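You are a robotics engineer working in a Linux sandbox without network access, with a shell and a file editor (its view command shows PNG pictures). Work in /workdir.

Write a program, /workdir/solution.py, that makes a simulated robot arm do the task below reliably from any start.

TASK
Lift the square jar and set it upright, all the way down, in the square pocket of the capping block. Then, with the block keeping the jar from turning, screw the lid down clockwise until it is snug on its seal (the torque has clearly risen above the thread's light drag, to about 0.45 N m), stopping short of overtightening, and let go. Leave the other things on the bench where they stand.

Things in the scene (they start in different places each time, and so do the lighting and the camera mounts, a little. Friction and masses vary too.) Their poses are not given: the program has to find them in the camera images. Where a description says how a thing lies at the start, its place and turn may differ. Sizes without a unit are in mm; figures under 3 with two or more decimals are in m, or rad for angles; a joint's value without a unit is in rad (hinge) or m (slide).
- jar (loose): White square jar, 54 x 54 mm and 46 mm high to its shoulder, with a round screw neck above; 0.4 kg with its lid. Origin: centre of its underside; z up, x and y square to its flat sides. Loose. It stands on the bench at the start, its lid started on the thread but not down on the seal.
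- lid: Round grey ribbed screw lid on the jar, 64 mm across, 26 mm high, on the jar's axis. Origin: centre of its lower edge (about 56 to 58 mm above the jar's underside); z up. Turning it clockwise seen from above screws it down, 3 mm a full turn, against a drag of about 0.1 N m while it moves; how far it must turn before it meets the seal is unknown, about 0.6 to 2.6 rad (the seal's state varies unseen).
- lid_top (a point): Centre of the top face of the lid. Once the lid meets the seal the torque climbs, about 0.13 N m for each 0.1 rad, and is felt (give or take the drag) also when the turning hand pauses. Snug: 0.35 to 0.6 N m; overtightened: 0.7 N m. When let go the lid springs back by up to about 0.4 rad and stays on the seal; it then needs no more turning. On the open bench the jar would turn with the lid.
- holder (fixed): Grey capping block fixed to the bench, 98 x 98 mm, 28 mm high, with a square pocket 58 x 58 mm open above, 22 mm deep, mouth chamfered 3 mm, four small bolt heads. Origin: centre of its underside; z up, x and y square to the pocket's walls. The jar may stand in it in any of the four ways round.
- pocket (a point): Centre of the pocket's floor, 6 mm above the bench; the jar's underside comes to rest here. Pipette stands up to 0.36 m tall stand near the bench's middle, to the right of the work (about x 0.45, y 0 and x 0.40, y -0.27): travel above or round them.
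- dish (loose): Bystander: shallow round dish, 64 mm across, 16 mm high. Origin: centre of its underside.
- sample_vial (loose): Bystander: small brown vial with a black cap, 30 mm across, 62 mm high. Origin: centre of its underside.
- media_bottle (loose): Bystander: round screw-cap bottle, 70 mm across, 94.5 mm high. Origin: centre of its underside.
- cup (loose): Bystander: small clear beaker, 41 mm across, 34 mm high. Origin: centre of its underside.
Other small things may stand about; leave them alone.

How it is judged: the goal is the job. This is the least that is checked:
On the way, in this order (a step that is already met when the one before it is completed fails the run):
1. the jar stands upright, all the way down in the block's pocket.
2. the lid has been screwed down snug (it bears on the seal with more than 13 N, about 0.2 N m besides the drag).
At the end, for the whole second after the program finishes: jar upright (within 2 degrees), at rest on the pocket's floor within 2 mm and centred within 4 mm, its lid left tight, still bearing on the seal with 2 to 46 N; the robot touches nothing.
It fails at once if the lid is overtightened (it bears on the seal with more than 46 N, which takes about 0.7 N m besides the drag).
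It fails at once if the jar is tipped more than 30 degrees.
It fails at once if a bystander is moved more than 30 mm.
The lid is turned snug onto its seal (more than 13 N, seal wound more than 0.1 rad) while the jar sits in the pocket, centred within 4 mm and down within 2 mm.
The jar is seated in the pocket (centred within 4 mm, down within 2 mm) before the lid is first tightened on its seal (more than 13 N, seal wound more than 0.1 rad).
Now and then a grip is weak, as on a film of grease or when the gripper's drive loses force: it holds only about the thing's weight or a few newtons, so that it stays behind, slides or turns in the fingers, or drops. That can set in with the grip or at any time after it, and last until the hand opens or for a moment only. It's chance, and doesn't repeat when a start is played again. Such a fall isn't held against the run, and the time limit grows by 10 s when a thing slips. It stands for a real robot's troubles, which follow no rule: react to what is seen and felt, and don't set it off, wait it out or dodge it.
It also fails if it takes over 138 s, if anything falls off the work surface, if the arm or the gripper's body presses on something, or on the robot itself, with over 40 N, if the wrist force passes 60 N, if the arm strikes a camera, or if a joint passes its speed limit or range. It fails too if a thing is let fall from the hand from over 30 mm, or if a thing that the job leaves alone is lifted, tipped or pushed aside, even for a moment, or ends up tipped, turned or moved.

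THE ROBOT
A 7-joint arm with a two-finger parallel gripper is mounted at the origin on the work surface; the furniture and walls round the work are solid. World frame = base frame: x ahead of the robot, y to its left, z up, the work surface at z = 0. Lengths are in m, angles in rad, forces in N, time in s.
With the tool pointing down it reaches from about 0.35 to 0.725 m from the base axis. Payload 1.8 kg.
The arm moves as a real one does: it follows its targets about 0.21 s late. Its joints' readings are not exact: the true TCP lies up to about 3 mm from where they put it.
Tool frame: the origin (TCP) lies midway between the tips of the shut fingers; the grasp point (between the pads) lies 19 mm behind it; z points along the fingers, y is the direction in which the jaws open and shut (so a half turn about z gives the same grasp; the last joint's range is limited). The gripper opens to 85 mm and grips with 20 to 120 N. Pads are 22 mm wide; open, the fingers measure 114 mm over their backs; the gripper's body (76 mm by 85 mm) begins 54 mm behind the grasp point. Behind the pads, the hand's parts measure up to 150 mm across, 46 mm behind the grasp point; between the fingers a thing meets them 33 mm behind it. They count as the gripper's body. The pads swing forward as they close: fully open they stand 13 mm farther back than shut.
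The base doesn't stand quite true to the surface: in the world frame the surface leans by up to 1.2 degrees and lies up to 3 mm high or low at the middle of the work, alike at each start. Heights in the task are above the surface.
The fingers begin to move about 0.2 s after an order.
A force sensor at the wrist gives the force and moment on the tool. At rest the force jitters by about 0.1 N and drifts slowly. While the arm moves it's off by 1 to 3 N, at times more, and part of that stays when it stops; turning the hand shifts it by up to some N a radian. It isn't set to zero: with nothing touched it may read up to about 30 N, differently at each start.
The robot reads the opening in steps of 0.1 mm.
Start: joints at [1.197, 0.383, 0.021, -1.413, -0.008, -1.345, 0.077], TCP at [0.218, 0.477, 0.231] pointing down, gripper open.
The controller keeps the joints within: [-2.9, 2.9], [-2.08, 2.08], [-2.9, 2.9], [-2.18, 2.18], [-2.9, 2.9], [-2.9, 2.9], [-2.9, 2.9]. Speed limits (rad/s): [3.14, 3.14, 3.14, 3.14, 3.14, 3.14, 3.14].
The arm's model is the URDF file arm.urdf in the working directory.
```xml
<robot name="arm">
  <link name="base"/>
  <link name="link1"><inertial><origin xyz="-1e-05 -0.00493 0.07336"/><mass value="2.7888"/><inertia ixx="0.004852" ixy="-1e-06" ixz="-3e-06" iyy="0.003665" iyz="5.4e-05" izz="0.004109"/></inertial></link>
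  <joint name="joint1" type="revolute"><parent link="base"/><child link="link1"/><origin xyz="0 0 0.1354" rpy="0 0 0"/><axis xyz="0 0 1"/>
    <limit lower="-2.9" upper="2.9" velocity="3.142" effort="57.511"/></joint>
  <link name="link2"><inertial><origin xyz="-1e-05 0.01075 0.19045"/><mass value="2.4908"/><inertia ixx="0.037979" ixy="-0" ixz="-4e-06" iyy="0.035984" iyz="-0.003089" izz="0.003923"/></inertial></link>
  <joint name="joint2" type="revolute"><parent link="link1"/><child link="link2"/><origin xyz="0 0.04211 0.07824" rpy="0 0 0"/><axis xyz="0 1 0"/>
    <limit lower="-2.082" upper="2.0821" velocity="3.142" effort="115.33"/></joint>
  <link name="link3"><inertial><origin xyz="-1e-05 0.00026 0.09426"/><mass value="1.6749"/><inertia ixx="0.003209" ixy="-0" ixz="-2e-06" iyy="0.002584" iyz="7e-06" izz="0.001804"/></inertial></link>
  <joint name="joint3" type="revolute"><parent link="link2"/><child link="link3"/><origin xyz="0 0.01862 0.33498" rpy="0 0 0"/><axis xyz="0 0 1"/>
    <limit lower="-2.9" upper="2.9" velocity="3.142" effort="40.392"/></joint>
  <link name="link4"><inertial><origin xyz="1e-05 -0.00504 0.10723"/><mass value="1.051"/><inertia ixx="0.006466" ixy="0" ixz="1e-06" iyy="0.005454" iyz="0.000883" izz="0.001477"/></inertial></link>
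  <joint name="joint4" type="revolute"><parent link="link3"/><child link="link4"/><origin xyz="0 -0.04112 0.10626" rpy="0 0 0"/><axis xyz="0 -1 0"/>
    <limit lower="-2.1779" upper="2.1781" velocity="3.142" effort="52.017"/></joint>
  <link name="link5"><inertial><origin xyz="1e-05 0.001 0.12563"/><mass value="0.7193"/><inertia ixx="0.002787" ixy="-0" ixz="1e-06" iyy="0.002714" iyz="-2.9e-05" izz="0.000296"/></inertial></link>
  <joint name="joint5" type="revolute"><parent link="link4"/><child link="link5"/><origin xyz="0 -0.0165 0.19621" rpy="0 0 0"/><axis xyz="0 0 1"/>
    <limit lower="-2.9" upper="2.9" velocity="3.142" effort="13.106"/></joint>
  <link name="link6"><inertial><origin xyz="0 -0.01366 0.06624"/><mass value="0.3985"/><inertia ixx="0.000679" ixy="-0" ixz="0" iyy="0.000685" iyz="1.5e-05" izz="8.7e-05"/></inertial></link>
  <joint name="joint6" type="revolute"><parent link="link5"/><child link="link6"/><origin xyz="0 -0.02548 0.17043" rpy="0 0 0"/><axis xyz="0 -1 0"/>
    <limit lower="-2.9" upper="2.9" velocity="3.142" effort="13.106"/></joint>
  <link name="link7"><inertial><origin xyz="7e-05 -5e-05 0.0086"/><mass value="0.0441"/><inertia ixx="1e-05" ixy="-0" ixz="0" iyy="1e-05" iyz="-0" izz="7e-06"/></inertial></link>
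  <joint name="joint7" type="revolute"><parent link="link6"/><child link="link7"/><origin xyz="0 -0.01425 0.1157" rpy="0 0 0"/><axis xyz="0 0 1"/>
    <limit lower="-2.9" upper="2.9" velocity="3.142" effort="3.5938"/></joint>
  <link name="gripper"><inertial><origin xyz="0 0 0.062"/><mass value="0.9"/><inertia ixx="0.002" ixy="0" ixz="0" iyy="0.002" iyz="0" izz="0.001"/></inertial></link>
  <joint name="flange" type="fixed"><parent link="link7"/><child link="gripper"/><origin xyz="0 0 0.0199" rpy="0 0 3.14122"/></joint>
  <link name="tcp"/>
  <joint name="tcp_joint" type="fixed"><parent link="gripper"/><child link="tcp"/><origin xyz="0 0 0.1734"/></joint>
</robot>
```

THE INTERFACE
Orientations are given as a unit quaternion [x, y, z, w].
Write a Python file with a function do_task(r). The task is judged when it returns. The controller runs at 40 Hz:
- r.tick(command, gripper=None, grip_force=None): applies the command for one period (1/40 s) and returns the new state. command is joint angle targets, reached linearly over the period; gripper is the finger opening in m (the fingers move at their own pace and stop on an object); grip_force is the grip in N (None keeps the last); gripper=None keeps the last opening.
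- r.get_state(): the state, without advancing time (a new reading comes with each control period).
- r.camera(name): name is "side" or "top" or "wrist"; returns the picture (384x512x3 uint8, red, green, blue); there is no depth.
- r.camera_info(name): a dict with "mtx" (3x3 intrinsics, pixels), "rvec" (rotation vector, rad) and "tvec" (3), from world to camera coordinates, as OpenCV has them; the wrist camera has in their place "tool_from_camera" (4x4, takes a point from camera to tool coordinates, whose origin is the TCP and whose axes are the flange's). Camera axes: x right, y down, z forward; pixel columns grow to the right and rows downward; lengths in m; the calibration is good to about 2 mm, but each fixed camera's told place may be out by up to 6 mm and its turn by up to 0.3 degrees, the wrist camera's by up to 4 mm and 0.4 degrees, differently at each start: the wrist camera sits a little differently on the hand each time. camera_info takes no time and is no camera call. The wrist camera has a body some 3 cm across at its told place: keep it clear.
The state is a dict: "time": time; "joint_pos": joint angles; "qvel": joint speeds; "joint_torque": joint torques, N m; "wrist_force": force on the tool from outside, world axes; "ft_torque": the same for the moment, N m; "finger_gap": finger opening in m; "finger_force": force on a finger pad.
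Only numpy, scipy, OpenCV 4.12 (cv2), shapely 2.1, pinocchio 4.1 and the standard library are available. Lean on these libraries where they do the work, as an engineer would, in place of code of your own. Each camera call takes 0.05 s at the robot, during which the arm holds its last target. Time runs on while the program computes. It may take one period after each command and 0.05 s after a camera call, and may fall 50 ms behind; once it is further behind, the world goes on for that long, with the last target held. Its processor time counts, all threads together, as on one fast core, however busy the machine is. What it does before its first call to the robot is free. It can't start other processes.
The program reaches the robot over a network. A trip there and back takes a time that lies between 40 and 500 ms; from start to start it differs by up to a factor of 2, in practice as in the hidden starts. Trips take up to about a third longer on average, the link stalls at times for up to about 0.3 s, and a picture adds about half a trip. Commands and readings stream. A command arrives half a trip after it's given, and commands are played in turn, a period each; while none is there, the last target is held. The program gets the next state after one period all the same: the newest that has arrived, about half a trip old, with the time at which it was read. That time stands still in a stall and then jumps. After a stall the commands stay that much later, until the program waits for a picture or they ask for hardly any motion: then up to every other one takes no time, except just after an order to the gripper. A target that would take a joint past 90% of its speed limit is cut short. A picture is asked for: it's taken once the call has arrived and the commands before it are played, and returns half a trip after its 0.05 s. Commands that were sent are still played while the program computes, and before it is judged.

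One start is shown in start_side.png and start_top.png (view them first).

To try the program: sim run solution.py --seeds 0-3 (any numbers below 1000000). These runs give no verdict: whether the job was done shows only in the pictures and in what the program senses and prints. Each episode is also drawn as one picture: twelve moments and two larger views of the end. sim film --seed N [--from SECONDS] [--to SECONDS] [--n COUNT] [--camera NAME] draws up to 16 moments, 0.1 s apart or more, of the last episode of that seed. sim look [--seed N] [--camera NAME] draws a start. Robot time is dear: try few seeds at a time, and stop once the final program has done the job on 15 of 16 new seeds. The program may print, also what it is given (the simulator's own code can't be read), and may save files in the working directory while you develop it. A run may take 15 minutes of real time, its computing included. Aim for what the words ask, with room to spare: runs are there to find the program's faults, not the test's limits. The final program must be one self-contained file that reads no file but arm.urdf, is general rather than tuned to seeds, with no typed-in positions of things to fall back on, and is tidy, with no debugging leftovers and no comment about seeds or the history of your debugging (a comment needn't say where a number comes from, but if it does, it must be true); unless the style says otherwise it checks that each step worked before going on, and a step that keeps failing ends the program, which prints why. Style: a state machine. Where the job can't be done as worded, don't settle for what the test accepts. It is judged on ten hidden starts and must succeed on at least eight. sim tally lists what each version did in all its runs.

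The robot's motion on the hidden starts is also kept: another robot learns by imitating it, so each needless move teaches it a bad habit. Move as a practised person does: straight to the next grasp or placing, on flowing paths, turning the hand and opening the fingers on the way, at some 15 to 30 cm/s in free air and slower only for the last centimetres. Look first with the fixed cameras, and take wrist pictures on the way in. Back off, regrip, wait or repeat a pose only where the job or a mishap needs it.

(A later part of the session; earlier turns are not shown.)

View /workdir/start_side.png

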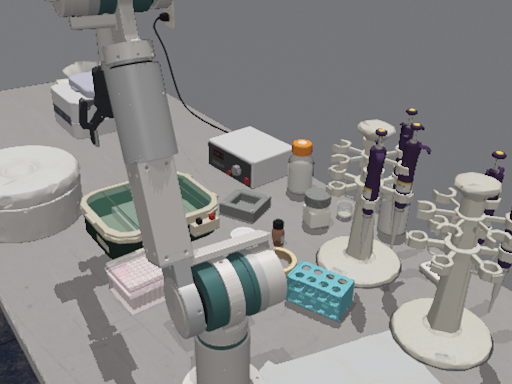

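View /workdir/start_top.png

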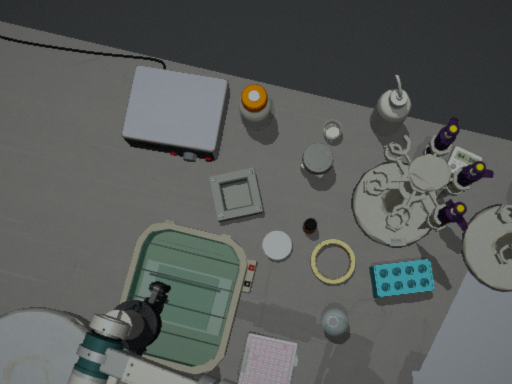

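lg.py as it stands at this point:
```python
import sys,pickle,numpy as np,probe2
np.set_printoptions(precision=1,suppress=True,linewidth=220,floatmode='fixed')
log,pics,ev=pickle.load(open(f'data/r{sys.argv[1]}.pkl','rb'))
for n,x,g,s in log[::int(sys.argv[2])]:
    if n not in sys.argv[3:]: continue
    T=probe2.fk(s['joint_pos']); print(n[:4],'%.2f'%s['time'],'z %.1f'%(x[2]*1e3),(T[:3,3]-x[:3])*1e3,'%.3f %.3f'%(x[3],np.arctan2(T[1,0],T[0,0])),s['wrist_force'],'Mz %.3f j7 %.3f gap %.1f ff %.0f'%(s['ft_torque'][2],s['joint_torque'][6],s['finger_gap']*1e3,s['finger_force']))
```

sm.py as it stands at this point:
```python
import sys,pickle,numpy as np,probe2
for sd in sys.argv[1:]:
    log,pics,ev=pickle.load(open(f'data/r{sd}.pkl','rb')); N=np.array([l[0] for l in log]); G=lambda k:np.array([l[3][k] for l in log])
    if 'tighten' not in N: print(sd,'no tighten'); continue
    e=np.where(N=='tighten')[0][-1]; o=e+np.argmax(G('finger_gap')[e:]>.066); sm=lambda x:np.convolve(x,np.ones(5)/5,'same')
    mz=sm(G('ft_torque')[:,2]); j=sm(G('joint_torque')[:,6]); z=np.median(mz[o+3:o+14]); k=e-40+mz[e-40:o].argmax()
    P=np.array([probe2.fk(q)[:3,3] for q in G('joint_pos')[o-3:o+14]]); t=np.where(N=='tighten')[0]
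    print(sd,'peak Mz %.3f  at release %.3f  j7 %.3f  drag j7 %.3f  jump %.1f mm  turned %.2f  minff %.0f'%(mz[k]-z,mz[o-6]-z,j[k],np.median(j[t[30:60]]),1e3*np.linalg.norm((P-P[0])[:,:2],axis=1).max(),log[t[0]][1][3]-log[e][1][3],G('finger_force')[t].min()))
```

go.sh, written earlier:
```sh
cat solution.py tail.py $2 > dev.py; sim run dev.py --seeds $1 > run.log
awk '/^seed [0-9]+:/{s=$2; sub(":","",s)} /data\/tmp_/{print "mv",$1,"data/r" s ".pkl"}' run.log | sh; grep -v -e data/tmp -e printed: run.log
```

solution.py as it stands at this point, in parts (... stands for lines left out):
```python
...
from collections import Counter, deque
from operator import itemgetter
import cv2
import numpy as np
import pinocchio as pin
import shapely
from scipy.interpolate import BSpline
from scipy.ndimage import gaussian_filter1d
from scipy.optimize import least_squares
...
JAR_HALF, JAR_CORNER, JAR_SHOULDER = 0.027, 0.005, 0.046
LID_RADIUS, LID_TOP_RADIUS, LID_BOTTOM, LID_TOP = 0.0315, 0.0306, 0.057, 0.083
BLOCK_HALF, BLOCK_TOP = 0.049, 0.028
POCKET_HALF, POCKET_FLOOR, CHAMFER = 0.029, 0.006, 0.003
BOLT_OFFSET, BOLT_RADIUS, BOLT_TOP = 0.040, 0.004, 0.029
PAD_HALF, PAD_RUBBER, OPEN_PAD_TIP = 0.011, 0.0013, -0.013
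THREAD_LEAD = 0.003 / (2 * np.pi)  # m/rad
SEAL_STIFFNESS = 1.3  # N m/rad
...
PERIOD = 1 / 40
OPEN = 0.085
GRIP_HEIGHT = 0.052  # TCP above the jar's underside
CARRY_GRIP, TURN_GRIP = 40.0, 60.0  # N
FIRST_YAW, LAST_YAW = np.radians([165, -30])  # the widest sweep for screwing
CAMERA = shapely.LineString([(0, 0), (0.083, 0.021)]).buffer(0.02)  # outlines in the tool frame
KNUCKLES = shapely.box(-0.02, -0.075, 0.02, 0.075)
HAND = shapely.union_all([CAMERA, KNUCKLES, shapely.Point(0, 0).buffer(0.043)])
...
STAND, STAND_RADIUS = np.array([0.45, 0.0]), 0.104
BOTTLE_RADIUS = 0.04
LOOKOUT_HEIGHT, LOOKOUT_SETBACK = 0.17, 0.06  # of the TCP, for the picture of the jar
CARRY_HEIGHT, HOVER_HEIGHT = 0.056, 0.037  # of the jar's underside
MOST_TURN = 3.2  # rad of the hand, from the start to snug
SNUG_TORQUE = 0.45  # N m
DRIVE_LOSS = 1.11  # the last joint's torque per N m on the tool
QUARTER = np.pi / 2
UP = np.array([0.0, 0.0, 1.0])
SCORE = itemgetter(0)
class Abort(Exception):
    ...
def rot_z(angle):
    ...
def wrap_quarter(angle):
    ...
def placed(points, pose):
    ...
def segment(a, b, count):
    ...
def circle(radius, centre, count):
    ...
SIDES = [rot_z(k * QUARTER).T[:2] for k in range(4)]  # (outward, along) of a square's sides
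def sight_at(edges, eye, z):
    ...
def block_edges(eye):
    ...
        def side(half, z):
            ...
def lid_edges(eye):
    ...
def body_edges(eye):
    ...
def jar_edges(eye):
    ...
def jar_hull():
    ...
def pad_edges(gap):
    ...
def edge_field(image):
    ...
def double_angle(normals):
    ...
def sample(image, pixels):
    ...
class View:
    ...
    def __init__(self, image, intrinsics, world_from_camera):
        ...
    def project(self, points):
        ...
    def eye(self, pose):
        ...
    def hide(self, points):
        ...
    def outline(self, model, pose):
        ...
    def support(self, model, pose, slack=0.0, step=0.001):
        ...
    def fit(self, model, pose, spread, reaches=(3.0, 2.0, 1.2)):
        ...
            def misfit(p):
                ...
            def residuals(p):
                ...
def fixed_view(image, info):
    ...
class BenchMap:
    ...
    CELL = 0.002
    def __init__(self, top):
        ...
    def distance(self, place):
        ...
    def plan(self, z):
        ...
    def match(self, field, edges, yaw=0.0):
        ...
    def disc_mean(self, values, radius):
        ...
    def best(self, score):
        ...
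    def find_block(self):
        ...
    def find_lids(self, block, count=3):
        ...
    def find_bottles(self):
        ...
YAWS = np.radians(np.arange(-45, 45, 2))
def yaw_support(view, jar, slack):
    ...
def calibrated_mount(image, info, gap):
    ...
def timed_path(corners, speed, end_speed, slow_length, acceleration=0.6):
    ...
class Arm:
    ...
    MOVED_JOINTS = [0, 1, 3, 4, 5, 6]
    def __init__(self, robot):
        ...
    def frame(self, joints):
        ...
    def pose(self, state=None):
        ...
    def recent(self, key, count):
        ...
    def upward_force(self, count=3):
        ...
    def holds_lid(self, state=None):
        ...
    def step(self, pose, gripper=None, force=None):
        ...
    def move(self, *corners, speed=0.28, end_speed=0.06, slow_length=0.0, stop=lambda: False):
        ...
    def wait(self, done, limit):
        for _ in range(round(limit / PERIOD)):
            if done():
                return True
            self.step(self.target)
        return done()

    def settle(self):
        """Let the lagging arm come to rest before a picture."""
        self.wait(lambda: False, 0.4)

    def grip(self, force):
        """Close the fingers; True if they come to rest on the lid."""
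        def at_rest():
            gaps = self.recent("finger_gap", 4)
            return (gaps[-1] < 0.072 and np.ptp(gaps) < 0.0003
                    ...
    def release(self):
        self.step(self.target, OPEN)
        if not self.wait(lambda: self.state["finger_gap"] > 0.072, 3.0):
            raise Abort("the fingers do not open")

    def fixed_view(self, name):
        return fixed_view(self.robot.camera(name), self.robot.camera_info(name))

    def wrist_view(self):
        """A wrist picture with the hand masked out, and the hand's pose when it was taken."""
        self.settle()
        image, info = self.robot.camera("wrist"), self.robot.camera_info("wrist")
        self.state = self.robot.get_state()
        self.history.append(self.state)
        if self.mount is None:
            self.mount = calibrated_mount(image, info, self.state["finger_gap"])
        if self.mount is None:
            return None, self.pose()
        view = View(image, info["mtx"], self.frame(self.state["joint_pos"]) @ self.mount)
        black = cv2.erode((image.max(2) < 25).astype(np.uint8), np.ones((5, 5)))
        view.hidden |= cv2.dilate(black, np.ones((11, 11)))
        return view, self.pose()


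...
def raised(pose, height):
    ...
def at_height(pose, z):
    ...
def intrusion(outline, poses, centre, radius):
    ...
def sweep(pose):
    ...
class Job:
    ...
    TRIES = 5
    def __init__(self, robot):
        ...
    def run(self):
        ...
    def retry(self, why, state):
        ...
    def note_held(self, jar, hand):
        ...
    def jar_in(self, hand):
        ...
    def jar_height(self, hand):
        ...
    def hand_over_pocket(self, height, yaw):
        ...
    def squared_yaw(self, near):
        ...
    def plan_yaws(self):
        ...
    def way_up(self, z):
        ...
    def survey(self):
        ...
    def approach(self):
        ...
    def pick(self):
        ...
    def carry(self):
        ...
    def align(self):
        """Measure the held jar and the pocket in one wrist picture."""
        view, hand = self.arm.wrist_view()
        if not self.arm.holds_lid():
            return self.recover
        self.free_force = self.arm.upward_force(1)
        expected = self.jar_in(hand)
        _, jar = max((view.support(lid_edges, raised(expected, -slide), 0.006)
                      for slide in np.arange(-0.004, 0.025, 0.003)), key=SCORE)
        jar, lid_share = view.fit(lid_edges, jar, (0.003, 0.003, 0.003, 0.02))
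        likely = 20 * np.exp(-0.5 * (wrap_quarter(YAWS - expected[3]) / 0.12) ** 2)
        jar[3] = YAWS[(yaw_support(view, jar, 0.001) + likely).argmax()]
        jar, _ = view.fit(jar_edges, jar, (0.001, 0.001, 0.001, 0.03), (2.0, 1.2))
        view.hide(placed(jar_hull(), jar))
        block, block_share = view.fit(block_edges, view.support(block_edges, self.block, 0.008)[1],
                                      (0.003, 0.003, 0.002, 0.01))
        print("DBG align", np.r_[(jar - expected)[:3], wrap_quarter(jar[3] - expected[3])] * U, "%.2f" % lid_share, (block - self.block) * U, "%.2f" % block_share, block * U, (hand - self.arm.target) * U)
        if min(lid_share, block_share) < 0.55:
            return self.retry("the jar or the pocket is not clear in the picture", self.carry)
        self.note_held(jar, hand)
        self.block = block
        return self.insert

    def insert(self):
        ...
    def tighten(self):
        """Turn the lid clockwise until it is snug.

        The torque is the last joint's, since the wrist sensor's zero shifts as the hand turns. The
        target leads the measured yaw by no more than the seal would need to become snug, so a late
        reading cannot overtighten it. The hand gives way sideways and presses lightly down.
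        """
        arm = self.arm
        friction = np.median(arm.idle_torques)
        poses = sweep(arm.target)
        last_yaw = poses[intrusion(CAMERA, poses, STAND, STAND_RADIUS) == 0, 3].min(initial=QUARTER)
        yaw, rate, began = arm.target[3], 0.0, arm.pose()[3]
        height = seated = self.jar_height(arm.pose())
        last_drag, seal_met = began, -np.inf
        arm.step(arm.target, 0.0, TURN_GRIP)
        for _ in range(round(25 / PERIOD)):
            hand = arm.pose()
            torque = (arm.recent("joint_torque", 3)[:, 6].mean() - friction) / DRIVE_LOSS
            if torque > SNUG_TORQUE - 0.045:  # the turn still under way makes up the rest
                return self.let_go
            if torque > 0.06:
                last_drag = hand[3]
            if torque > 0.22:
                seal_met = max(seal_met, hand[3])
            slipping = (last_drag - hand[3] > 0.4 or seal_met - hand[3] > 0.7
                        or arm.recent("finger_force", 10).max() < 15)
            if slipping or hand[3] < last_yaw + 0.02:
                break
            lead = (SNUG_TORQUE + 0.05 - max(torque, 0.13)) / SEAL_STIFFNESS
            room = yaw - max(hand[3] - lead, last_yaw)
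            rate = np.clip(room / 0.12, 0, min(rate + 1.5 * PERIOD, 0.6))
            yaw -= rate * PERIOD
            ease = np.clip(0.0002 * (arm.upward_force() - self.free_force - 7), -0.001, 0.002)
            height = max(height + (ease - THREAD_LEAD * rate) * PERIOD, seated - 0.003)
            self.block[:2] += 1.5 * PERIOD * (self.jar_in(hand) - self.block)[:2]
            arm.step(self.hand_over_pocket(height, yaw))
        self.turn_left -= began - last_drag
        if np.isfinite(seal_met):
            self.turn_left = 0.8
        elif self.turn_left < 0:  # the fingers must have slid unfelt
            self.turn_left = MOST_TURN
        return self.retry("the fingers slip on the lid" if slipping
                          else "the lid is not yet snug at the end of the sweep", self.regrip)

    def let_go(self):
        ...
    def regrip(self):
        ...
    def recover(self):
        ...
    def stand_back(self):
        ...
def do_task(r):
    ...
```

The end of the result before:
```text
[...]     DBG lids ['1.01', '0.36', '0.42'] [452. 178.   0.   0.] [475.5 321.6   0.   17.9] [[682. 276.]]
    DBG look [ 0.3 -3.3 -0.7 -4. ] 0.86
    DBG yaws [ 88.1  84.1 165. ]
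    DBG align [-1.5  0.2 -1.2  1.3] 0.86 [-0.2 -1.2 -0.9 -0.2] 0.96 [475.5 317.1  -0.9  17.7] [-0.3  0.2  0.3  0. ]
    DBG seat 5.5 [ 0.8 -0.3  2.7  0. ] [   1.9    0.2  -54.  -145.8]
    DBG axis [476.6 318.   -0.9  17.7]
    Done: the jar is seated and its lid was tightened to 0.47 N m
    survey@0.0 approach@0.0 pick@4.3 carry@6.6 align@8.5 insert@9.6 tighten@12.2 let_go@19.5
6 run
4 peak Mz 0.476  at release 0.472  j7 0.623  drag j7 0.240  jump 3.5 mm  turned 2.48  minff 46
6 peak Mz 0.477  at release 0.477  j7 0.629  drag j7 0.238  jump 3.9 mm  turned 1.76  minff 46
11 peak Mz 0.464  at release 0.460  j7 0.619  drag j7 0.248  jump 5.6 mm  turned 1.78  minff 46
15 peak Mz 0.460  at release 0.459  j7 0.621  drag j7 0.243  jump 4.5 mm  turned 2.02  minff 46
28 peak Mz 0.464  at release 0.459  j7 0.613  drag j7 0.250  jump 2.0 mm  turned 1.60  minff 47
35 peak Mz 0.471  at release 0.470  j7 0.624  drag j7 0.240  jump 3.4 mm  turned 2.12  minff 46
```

```bash
cd /workdir; cat > t6.py <<'E'
import sys,pickle,numpy as np,probe2
np.set_printoptions(precision=1,suppress=True,linewidth=220)
for sd in sys.argv[1:]:
    log,pics,ev=pickle.load(open(f'data/r{sd}.pkl','rb'))
    for e in ev:
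        if e['name']!='align': continue
        st=pics[e['npic']-1][3]; t=st['time']; g=[l[1] for l in log if l[3]['time']<t-.01][-1]; P=lambda q:probe2.fk(q)[:3,3]*1e3
        print(sd,'err',(e['block']-ev[-1]['block'])[:2]*1e3,'off',P(st['joint_pos'])-g[:3]*1e3,'vel',(P(st['joint_pos']+st['qvel']*.01)-P(st['joint_pos']))*100,'F',st['wrist_force'])
        L=[l[3] for l in log if -.01<l[3]['time']-t<.5]
        print('  ',' '.join('%.2f:%.1f'%(s['time']-t,P(s['joint_pos'])[1]-g[1]*1e3) for s in L))
        print('  ',' '.join('%8.1f'%(s['wrist_force'][1]) for s in L))
E
python3 t6.py 28 4 6 11 15 35 2; python3 lg.py 28 1 carry align | head -90 | tail -40 | cut -c1-80
```

```text
28 err [-0.4 -2.3] off [ 0.5 -1.1  0.4] vel [ 2.5 -7.  -0. ] F [-4.4  4.1  1.4]
   0.09:-0.9 0.09:-0.9 0.12:-0.8 0.14:-0.7 0.17:-0.6 0.19:-0.4 0.21:-0.2 0.21:-0.2 0.21:-0.2 0.23:0.1 0.26:0.5 0.28:0.6 0.31:0.4 0.40:-0.5 0.43:-0.6 0.47:-0.5
        4.5      4.5      4.4      4.2      4.2      3.9      4.1      4.1      4.1      4.5      4.8      4.7      4.6      4.1      4.2      4.4
28 err [-0.8  1.9] off [-0.2  1.   0.4] vel [2.7 6.3 1.5] F [-4.1  4.3  1.8]
   0.09:2.2 0.12:2.1 0.14:1.7 0.17:1.3 0.17:1.3 0.17:1.2 0.20:0.9 0.22:0.5 0.25:0.4 0.28:0.3 0.29:0.3 0.32:0.4 0.34:0.4 0.37:0.4 0.39:0.3 0.46:-0.0 0.48:-0.2
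        5.2      5.1      5.2      4.6      4.6      4.4      4.3      4.3      4.3      4.3      4.3      4.5      4.6      4.8      4.4      4.1      4.4
4 err [-0.2 -0.8] off [-0.1  0.9  0.1] vel [ 5.1 -8.3  0.9] F [-2.2 -2.8 -5.9]
   0.10:0.5 0.12:0.5 0.15:0.5 0.18:0.4 0.20:0.4 0.22:0.3 0.25:0.2 0.28:0.2 0.30:0.2 0.32:0.1 0.35:0.1 0.38:0.1 0.40:0.1 0.43:0.1 0.45:0.1 0.47:0.1
       -2.3     -2.5     -2.3     -2.5     -2.5     -2.3     -2.2     -2.4     -2.3     -2.2     -2.0     -2.2     -2.2     -2.2     -2.5     -2.2
6 err [-0.5  0.7] off [-0.4  0.8  0.1] vel [ 1.7 -5.3 -1. ] F [-9.6  2.2 -4.3]
   0.14:0.2 0.17:0.1 0.19:0.1 0.22:0.1 0.25:0.1 0.27:0.1 0.30:0.1 0.32:0.1 0.35:0.1 0.38:0.1 0.38:0.0 0.40:0.1 0.42:0.1 0.45:0.1 0.47:0.1
        1.9      1.9      2.1      1.7      1.8      1.7      1.9      1.8      1.6      1.8      1.8      1.9      1.9      1.4      1.9
11 err [-0.1  0.5] off [-0.   0.   0.2] vel [-1.9  6.7 -0.2] F [-0.9  4.5 -7.5]
   0.07:0.6 0.09:1.0 0.12:1.4 0.14:1.4 0.17:1.2 0.19:0.9 0.22:0.6 0.24:0.2 0.27:0.2 0.29:0.3 0.32:0.5 0.35:0.7 0.38:0.9 0.40:1.0 0.43:0.8 0.43:0.8 0.45:0.6 0.47:0.4
        4.2      4.2      4.6      4.6      4.5      4.2      4.0      3.9      3.8      3.6      4.1      4.1      4.2      4.3      3.8      3.8      3.9      3.3
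15 err [ 0.5 -0.1] off [-0.   0.3  0. ] vel [-0.   0.1 -1.2] F [-4.8 -1.9 -3.1]
   0.05:0.3 0.07:0.3 0.10:0.2 0.12:0.2 0.15:0.1 0.17:-0.0 0.23:-0.0 0.26:-0.0 0.28:0.0 0.31:0.0 0.33:0.0 0.36:0.0 0.40:0.0 0.42:-0.0 0.45:-0.0 0.47:-0.0
       -1.8     -1.7     -1.6     -2.0     -1.7     -1.8     -1.9     -1.9     -1.9     -1.6     -1.4     -1.7     -1.6     -2.0     -1.7     -1.8
35 err [-1.1 -0.9] off [-0.3  0.2  0.3] vel [0.4 3.7 0.3] F [-0.8  2.7 -4.7]
   0.09:0.2 0.12:0.2 0.14:0.2 0.20:0.2 0.23:0.3 0.25:0.2 0.28:0.3 0.30:0.2 0.32:0.2 0.32:0.2 0.32:0.2 0.33:0.2 0.36:0.2 0.38:0.2 0.41:0.2 0.43:0.3 0.46:0.3
        2.2      2.3      2.4      2.7      2.6      2.6      2.4      2.2      2.4      2.4      2.4      2.6      2.6      2.7      2.3      2.7      2.4
2 err [0. 0.] off [-0.6  2.4 -0.1] vel [-11.5  20.4  -1.9] F [ -2.    1.9 -10.4]
   0.05:3.3 0.08:3.0 0.10:2.2 0.13:1.6 0.16:1.3 0.18:1.2 0.21:1.3 0.23:1.2 0.31:1.3 0.33:1.5 0.35:1.6 0.38:1.9 0.40:2.0 0.42:1.8 0.45:1.5 0.49:0.9
        1.8      1.9      0.5      0.9      0.8      0.9      1.0      1.1      0.9      1.4      1.3      1.1      1.8      1.5      1.6      1.4
carr 7.13 z 108.9 [-90.9 117.6  -2.5] 2.868 2.831 [-4.2  4.5  1.1] Mz 0.018 j7 -
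carr 7.16 z 108.8 [-90.1 116.4  -1.4] 2.869 2.832 [-3.9  5.5  2.0] Mz 0.018 j7 -
carr 7.18 z 108.6 [-89.0 114.9  -0.3] 2.871 2.834 [-4.7  5.9  2.5] Mz 0.033 j7 -
carr 7.20 z 108.5 [-89.1 114.8   0.4] 2.872 2.836 [-3.5  5.6  2.6] Mz 0.032 j7 -
carr 7.20 z 108.2 [-91.6 118.0   0.6] 2.873 2.836 [-3.5  5.6  2.6] Mz 0.032 j7 -
carr 7.22 z 107.9 [-91.1 117.3   1.2] 2.874 2.837 [-4.4  4.2  3.5] Mz 0.028 j7 -
carr 7.24 z 107.6 [-88.8 114.3   1.9] 2.875 2.839 [-4.0  4.7  2.7] Mz 0.021 j7 -
carr 7.27 z 107.2 [-86.3 111.1   2.5] 2.876 2.841 [-4.0  5.9  3.1] Mz 0.029 j7 -
carr 7.29 z 106.6 [-83.4 107.5   3.2] 2.877 2.843 [-4.4  4.9  2.4] Mz 0.028 j7 -
carr 7.35 z 106.0 [-74.8  96.4   4.1] 2.878 2.847 [-5.2  6.3  2.3] Mz 0.024 j7 -
carr 7.38 z 105.3 [-71.7  92.3   4.8] 2.878 2.849 [-4.6  4.9  2.8] Mz 0.029 j7 -
carr 7.40 z 104.5 [-68.2  87.9   5.7] 2.878 2.851 [-5.1  4.3  1.5] Mz 0.027 j7 -
carr 7.42 z 103.5 [-64.6  83.2   6.6] 2.879 2.853 [-3.6  4.7  0.6] Mz 0.021 j7 -
carr 7.46 z 102.4 [-59.3  76.4   7.7] 2.879 2.856 [-2.7  4.3  0.0] Mz 0.026 j7 -
carr 7.48 z 101.3 [-55.3  71.2   8.8] 2.879 2.858 [-4.1  4.0  0.1] Mz 0.031 j7 -
carr 7.51 z 100.1 [-51.2  65.9  10.0] 2.879 2.860 [-5.3  4.4  1.5] Mz 0.026 j7 -
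carr 7.53 z 98.9 [-47.1  60.5  11.3] 2.879 2.862 [-5.8  4.3  1.5] Mz 0.029 j7 -0
carr 7.54 z 97.7 [-45.7  58.7  12.5] 2.879 2.862 [-4.8  3.7  1.7] Mz 0.026 j7 -0
carr 7.57 z 96.5 [-41.7  53.4  13.7] 2.879 2.864 [-4.6  3.2  1.9] Mz 0.029 j7 -0
carr 7.59 z 95.3 [-37.9  48.3  14.9] 2.879 2.865 [-4.8  4.0  1.9] Mz 0.022 j7 -0
carr 7.62 z 94.1 [-34.1  43.2  16.0] 2.879 2.866 [-5.3  3.6  1.0] Mz 0.022 j7 -0
carr 7.64 z 93.1 [-30.5  38.2  16.9] 2.879 2.866 [-5.0  4.0  2.2] Mz 0.036 j7 -0
carr 7.68 z 92.2 [-24.7  29.8  17.6] 2.879 2.866 [-5.0  5.0  2.7] Mz 0.027 j7 -0
carr 7.71 z 91.4 [-21.3  24.7  18.2] 2.879 2.866 [-5.5  3.9  1.3] Mz 0.032 j7 -0
carr 7.73 z 90.9 [-18.1  19.7  18.7] 2.879 2.869 [-4.2  2.6  1.2] Mz 0.013 j7 -0
carr 7.76 z 90.5 [-15.2  15.4  19.0] 2.879 2.872 [-2.6  1.1  2.4] Mz 0.020 j7 -0
carr 7.78 z 90.2 [-13.5  13.3  19.1] 2.879 2.872 [-3.7  2.1  1.8] Mz 0.015 j7 -0
carr 7.78 z 90.1 [-12.7  12.3  19.2] 2.879 2.872 [-3.8  2.1  2.2] Mz 0.015 j7 -0
carr 7.81 z 90.0 [-10.7  10.1  18.8] 2.879 2.872 [-2.6  3.7  2.4] Mz 0.013 j7 -0
carr 7.83 z 90.0 [-9.0  8.4 18.2] 2.879 2.872 [-3.8  4.3  1.8] Mz 0.010 j7 -0.10
alig 7.86 z 90.0 [-7.6  7.0 17.5] 2.879 2.873 [-4.4  3.5  1.9] Mz 0.017 j7 -0.09
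alig 7.88 z 90.0 [-6.3  6.0 16.7] 2.879 2.874 [-4.5  3.3  1.8] Mz 0.025 j7 -0.10
alig 7.93 z 90.0 [-4.3  4.1 14.9] 2.879 2.875 [-4.2  3.9  2.1] Mz 0.026 j7 -0.09
alig 7.96 z 90.0 [-3.5  3.2 13.9] 2.879 2.876 [-4.5  3.9  2.2] Mz 0.028 j7 -0.10
alig 7.98 z 90.0 [-2.8  2.4 12.9] 2.879 2.877 [-4.5  3.7  1.8] Mz 0.027 j7 -0.10
alig 8.01 z 90.0 [-2.3  1.7 11.8] 2.879 2.878 [-4.6  3.3  1.9] Mz 0.020 j7 -0.10
alig 8.03 z 90.0 [-1.9  1.4 10.7] 2.879 2.878 [-4.9  3.2  1.1] Mz 0.036 j7 -0.10
alig 8.06 z 90.0 [-1.6  1.2  9.6] 2.879 2.878 [-5.0  4.1  1.6] Mz 0.029 j7 -0.10
alig 8.08 z 90.0 [-1.5  1.4  8.6] 2.879 2.878 [-4.7  4.2  1.5] Mz 0.020 j7 -0.10
alig 8.11 z 90.0 [-1.4  1.7  7.7] 2.879 2.879 [-4.6  4.5  1.9] Mz 0.023 j7 -0.10
```

```bash
cd /workdir; python3 - <<'E'
s=open('solution.py').read()
def rep(a,b):
    global s
    assert a in s,a
    s=s.replace(a,b)
rep('''    def settle(self):
        """Let the lagging arm come to rest before a picture."""
        self.wait(lambda: False, 0.4)
''','''    def settle(self, sway=np.inf):
        """Before a picture, let the lagging arm arrive and its sideways swing die down to `sway`."""
        def steady():
            places = [self.pose(state)[:2] for state in list(self.history)[-7:]]
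            return np.abs(places - self.target[:2]).max() < sway
        self.wait(lambda: False, 0.4)
        self.wait(steady, 1.2)
''')
rep("def wrist_view(self):","def wrist_view(self, sway=np.inf):")
rep("        self.settle()\n        image","        self.settle(sway)\n        image")
rep("view, hand = self.arm.wrist_view()","view, hand = self.arm.wrist_view(sway=0.001)")
rep("SNUG_TORQUE - 0.045","SNUG_TORQUE - 0.06")
rep("SNUG_TORQUE + 0.05","SNUG_TORQUE + 0.04")
open('solution.py','w').write(s)
E
bash go.sh 0,1,10,21,28,29,31,36 | grep -v drawn; python3 sm.py 0 1 10 21 28 29 31 36;  python3 t6.py 0 1 10 21 28 29 31 36 | grep err
```

```text
seed 0: ran (21.08 s, 0.47 s of it while the program computed)
  peaks (forces smoothed over 0.04 s; joint_speed as a share of its limit): {'wrist_N': 9.14, 'joint_speed': 0.46}
    DBG lids ['1.09', '0.40', '0.20'] [470. 416.   0.   0.] [600.2 194.7   0.  -19.6] [[660. 296.]]
    DBG look [-8.3  0.2 -0.2 -4. ] 0.85
    DBG yaws [103.6  99.6 165. ]
    DBG align [ 3.4 -1.7 -2.1 -1.3] 0.75 [ 3.9 -2.2 -2.7 -0.1] 0.88 [595.8 192.7  -2.7 -19.7] [ 0.1 -0.2  0.  -0. ]
    DBG seat 4.5 [ 0.6 -0.4  2.7  0. ] [  -3.6    0.8  -55.3 -185.9]
    DBG axis [595.4 192.6  -2.7 -19.7]
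    Done: the jar is seated and its lid was tightened to 0.47 N m
    survey@0.0 approach@0.0 pick@3.7 carry@5.7 align@7.9 insert@9.3 tighten@12.3 let_go@17.9
seed 1: ran (24.5 s, 0.48 s of it while the program computed)
  peaks (forces smoothed over 0.04 s; joint_speed as a share of its limit): {'wrist_N': 10.05, 'joint_speed': 0.33}
    DBG lids ['0.91', '0.40', '0.14'] [538. 158.   0.   0.] [461.6 281.4  -0.   17.8] [[634. 226.]]
    DBG look [ 2.1 -6.6 -2.1  2. ] 0.90
    DBG yaws [104.2 106.2 165. ]
    DBG align [ 2.5 -0.8 -0.3  0.5] 0.74 [ 1.7 -2.5 -0.9  0.1] 0.92 [465.3 272.2  -0.9  17.9] [-0.2  0.4  0.   0. ]
    DBG seat 5.9 [ 0.9 -0.2  2.8  0. ] [  -2.     0.1  -53.  -146.7]
    DBG axis [465.8 272.4  -0.9  17.9]
    Done: the jar is seated and its lid was tightened to 0.45 N m
    survey@0.0 approach@0.0 pick@4.6 carry@6.9 align@8.7 insert@9.9 tighten@12.5 let_go@21.0
seed 10: ran (24.31 s, 0.47 s of it while the program computed)
  peaks (forces smoothed over 0.04 s; joint_speed as a share of its limit): {'wrist_N': 9.82, 'joint_speed': 0.51}
    DBG lids ['0.89', '0.32', '0.32'] [456. 272.   0.   0.] [600.7 187.7  -0.  -14.4] [[580. 314.]]
    DBG look [-0.2 -4.4 -0.1  2. ] 0.90
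    DBG yaws [ 96.4  98.4 165. ]
    DBG align [-0.6  0.2 -1.5 -1.4] 0.80 [-0.   0.5 -1.8  0.1] 0.89 [600.5 183.8  -1.8 -14.3] [ 0.1 -0.1  0.1 -0. ]
    DBG seat 4.5 [ 0.6 -0.3  2.8  0. ] [   1.1   -0.1  -54.5 -180.9]
    DBG axis [601.2 183.7  -1.8 -14.3]
    Done: the jar is seated and its lid was tightened to 0.47 N m
    survey@0.0 approach@0.0 pick@4.2 carry@6.7 align@8.7 insert@10.7 tighten@14.0 let_go@20.8
seed 21: ran (22.19 s, 0.47 s of it while the program computed)
  peaks (forces smoothed over 0.04 s; joint_speed as a share of its limit): {'wrist_N': 12.62, 'joint_speed': 0.51}
    DBG lids ['0.85', '0.38', '0.38'] [530. 302.   0.   0.] [494.3 190.    0.  -16.5] [[634. 254.]]
    DBG look [-5.4 -7.5 -1.6  2. ] 0.97
    DBG yaws [160.5 162.5 165. ]
    DBG align [-0.6 -0.  -0.4  0.8] 0.82 [-1.1  0.6 -0.2  0.3] 0.90 [487.8 183.1  -0.2 -16.3] [-0.   0.1 -0.   0. ]
    DBG seat 4.1 [ 0.5 -0.2  2.7  0.1] [   1.6    0.2  -53.1 -180.8]
    DBG axis [488.2 182.5  -0.2 -16.3]
    Done: the jar is seated and its lid was tightened to 0.45 N m
    survey@0.0 approach@0.0 pick@4.6 carry@6.9 align@8.4 insert@10.2 tighten@13.4 let_go@18.6
seed 28: ran (19.78 s, 0.45 s of it while the program computed)
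  peaks (forces smoothed over 0.04 s; joint_speed as a share of its limit): {'wrist_N': 9.47, 'joint_speed': 0.57}
    DBG lids ['1.09', '0.41', '0.42'] [446. 374.   0.   0.] [607.6 165.8  -0.  -18.6] [[684. 282.]]
    DBG look [-0.4 -7.5 -1.3  0. ] 0.97
    DBG yaws [160.6 160.6 165. ]
    DBG align [ 2.  -0.6 -0.3  0.9] 0.82 [-0.4 -2.  -2.6 -0.5] 0.90 [606.7 156.3  -2.6 -19.1] [-0.   0.4 -0.1 -0. ]
    DBG seat 4.7 [ 0.5 -0.2  2.7  0. ] [  -1.3    0.1  -53.3 -182.7]
    DBG axis [607.3 155.5  -2.6 -19.1]
    Done: the jar is seated and its lid was tightened to 0.45 N m
    survey@0.0 approach@0.0 pick@3.7 carry@5.8 align@7.8 insert@9.2 tighten@12.1 let_go@16.7
seed 29: ran (27.03 s, 0.46 s of it while the program computed)
  peaks (forces smoothed over 0.04 s; joint_speed as a share of its limit): {'wrist_N': 11.71, 'joint_speed': 0.59}
    DBG lids ['0.92', '0.47', '0.20'] [490. 294.   0.   0.] [487.5 156.9  -0.   -9.1] [[650. 262.]]
    DBG look [ 1.9 -1.3  0.1  2. ] 0.88
    DBG yaws [121.1 123.1 117. ]
    DBG align [ 0.5 -2.1 -1.8  1.1] 0.82 [-0.  -2.9 -1.8 -0.1] 0.91 [489.4 152.7  -1.8  -9.2] [0.2 0.  0.  0. ]
    DBG seat 5.5 [ 0.6 -0.2  2.7 -0.4] [  -1.7    0.5  -54.7 -125. ]
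    DBG axis [490.  153.3  -1.8  -9.2]
    Done: the jar is seated and its lid was tightened to 0.47 N m
    survey@0.0 approach@0.0 pick@4.7 carry@7.0 align@8.6 insert@10.4 tighten@13.4 let_go@22.7
seed 31: ran (22.11 s, 0.47 s of it while the program computed)
  peaks (forces smoothed over 0.04 s; joint_speed as a share of its limit): {'wrist_N': 9.86, 'joint_speed': 0.44}
    DBG lids ['0.93', '0.74', '0.36'] [640. 192.   0.   0.] [528.3 276.9   0.   -1.1] [[676. 298.]]
    DBG look [-6.3 -2.7 -0.8 10. ] 0.86
    DBG yaws [ 67.1  77.1 165. ]
    DBG align [ 1.3 -0.4 -2.8 -2.4] 0.79 [-1.3 -0.8 -1.2  0.1] 0.86 [520.6 273.4  -1.2  -1. ] [ 0.  -0.1  0.   0. ]
    DBG seat 5.1 [ 0.7 -0.2  2.6  0.1] [  -2.1    0.1  -55.7 -168.6]
    DBG axis [520.8 272.6  -1.2  -1. ]
    Done: the jar is seated and its lid was tightened to 0.45 N m
    survey@0.0 approach@0.0 pick@4.5 carry@6.7 align@8.7 insert@9.8 tighten@12.4 let_go@18.9
seed 36: ran (21.97 s, 0.45 s of it while the program computed)
  peaks (forces smoothed over 0.04 s; joint_speed as a share of its limit): {'wrist_N': 10.23, 'joint_speed': 0.49}
    DBG lids ['1.02', '0.49', '0.34'] [440. 322.   0.   0.] [506.3 177.5   0.   -3.8] [[680. 272.]]
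    DBG look [ 3.   1.9 -1.3 -2. ] 0.94
    DBG yaws [115.8 113.8 165. ]
    DBG align [ 1.5 -0.5  0.4 -2.9] 0.82 [ 0.4 -0.2 -1.4 -0.4] 0.90 [509.7 179.2  -1.4  -4.2] [ 0.2 -0.   0.1 -0. ]
    DBG seat 5.4 [ 0.6 -0.2  2.7  0. ] [  -1.1    0.1  -52.2 -171.7]
    DBG axis [510.8 179.4  -1.4  -4.2]
    Done: the jar is seated and its lid was tightened to 0.47 N m
    survey@0.0 approach@0.0 pick@3.9 carry@6.2 align@8.0 insert@9.6 tighten@12.4 let_go@18.5
8 run
0 peak Mz 0.461  at release 0.458  j7 0.610  drag j7 0.249  jump 3.2 mm  turned 2.07  minff 46
1 peak Mz 0.451  at release 0.451  j7 0.602  drag j7 0.239  jump 3.0 mm  turned 2.64  minff 46
10 peak Mz 0.464  at release 0.461  j7 0.610  drag j7 0.243  jump 3.6 mm  turned 2.05  minff 46
21 peak Mz 0.450  at release 0.446  j7 0.600  drag j7 0.238  jump 2.5 mm  turned 1.53  minff 46
28 peak Mz 0.454  at release 0.447  j7 0.603  drag j7 0.247  jump 3.6 mm  turned 1.60  minff 46
29 peak Mz 0.475  at release 0.470  j7 0.612  drag j7 0.239  jump 3.9 mm  turned 2.54  minff 47
31 peak Mz 0.443  at release 0.441  j7 0.597  drag j7 0.246  jump 2.3 mm  turned 2.25  minff 47
36 peak Mz 0.465  at release 0.459  j7 0.619  drag j7 0.241  jump 1.8 mm  turned 2.06  minff 46
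0 err [0.5 0.1] off [ 0.1 -0.2  0. ] vel [-0.8  2.5 -1.3] F [ -8.6  -4.7 -11. ]
1 err [-0.5 -0.1] off [-0.2  0.4  0. ] vel [ 2.7 -5.3 -0.7] F [ 0.9  5.2 -6.1]
10 err [-0.8  0.1] off [ 0.1 -0.1  0.1] vel [-0.2 -1.4 -0.1] F [ 3.1  4.5 -0.5]
21 err [-0.4  0.6] off [-0.   0.1 -0. ] vel [-0.3  1.1  0.5] F [-5.7  2.7 -5.2]
28 err [-0.6  0.7] off [-0.   0.4 -0.1] vel [-1.7  3.9  0.8] F [-4.4  3.9  1.3]
29 err [-0.6 -0.6] off [0.2 0.  0. ] vel [ 1.  -0.6  0.8] F [-8.7  6.1 -5.9]
31 err [-0.2  0.8] off [ 0.  -0.1  0. ] vel [-1.2  0.8 -1.7] F [-8.8 -2.8 -4.9]
36 err [-1.1 -0.2] off [ 0.2 -0.   0.1] vel [ 0.8 -1.4 -0.4] F [-2.2  3.7 -5.9]
```

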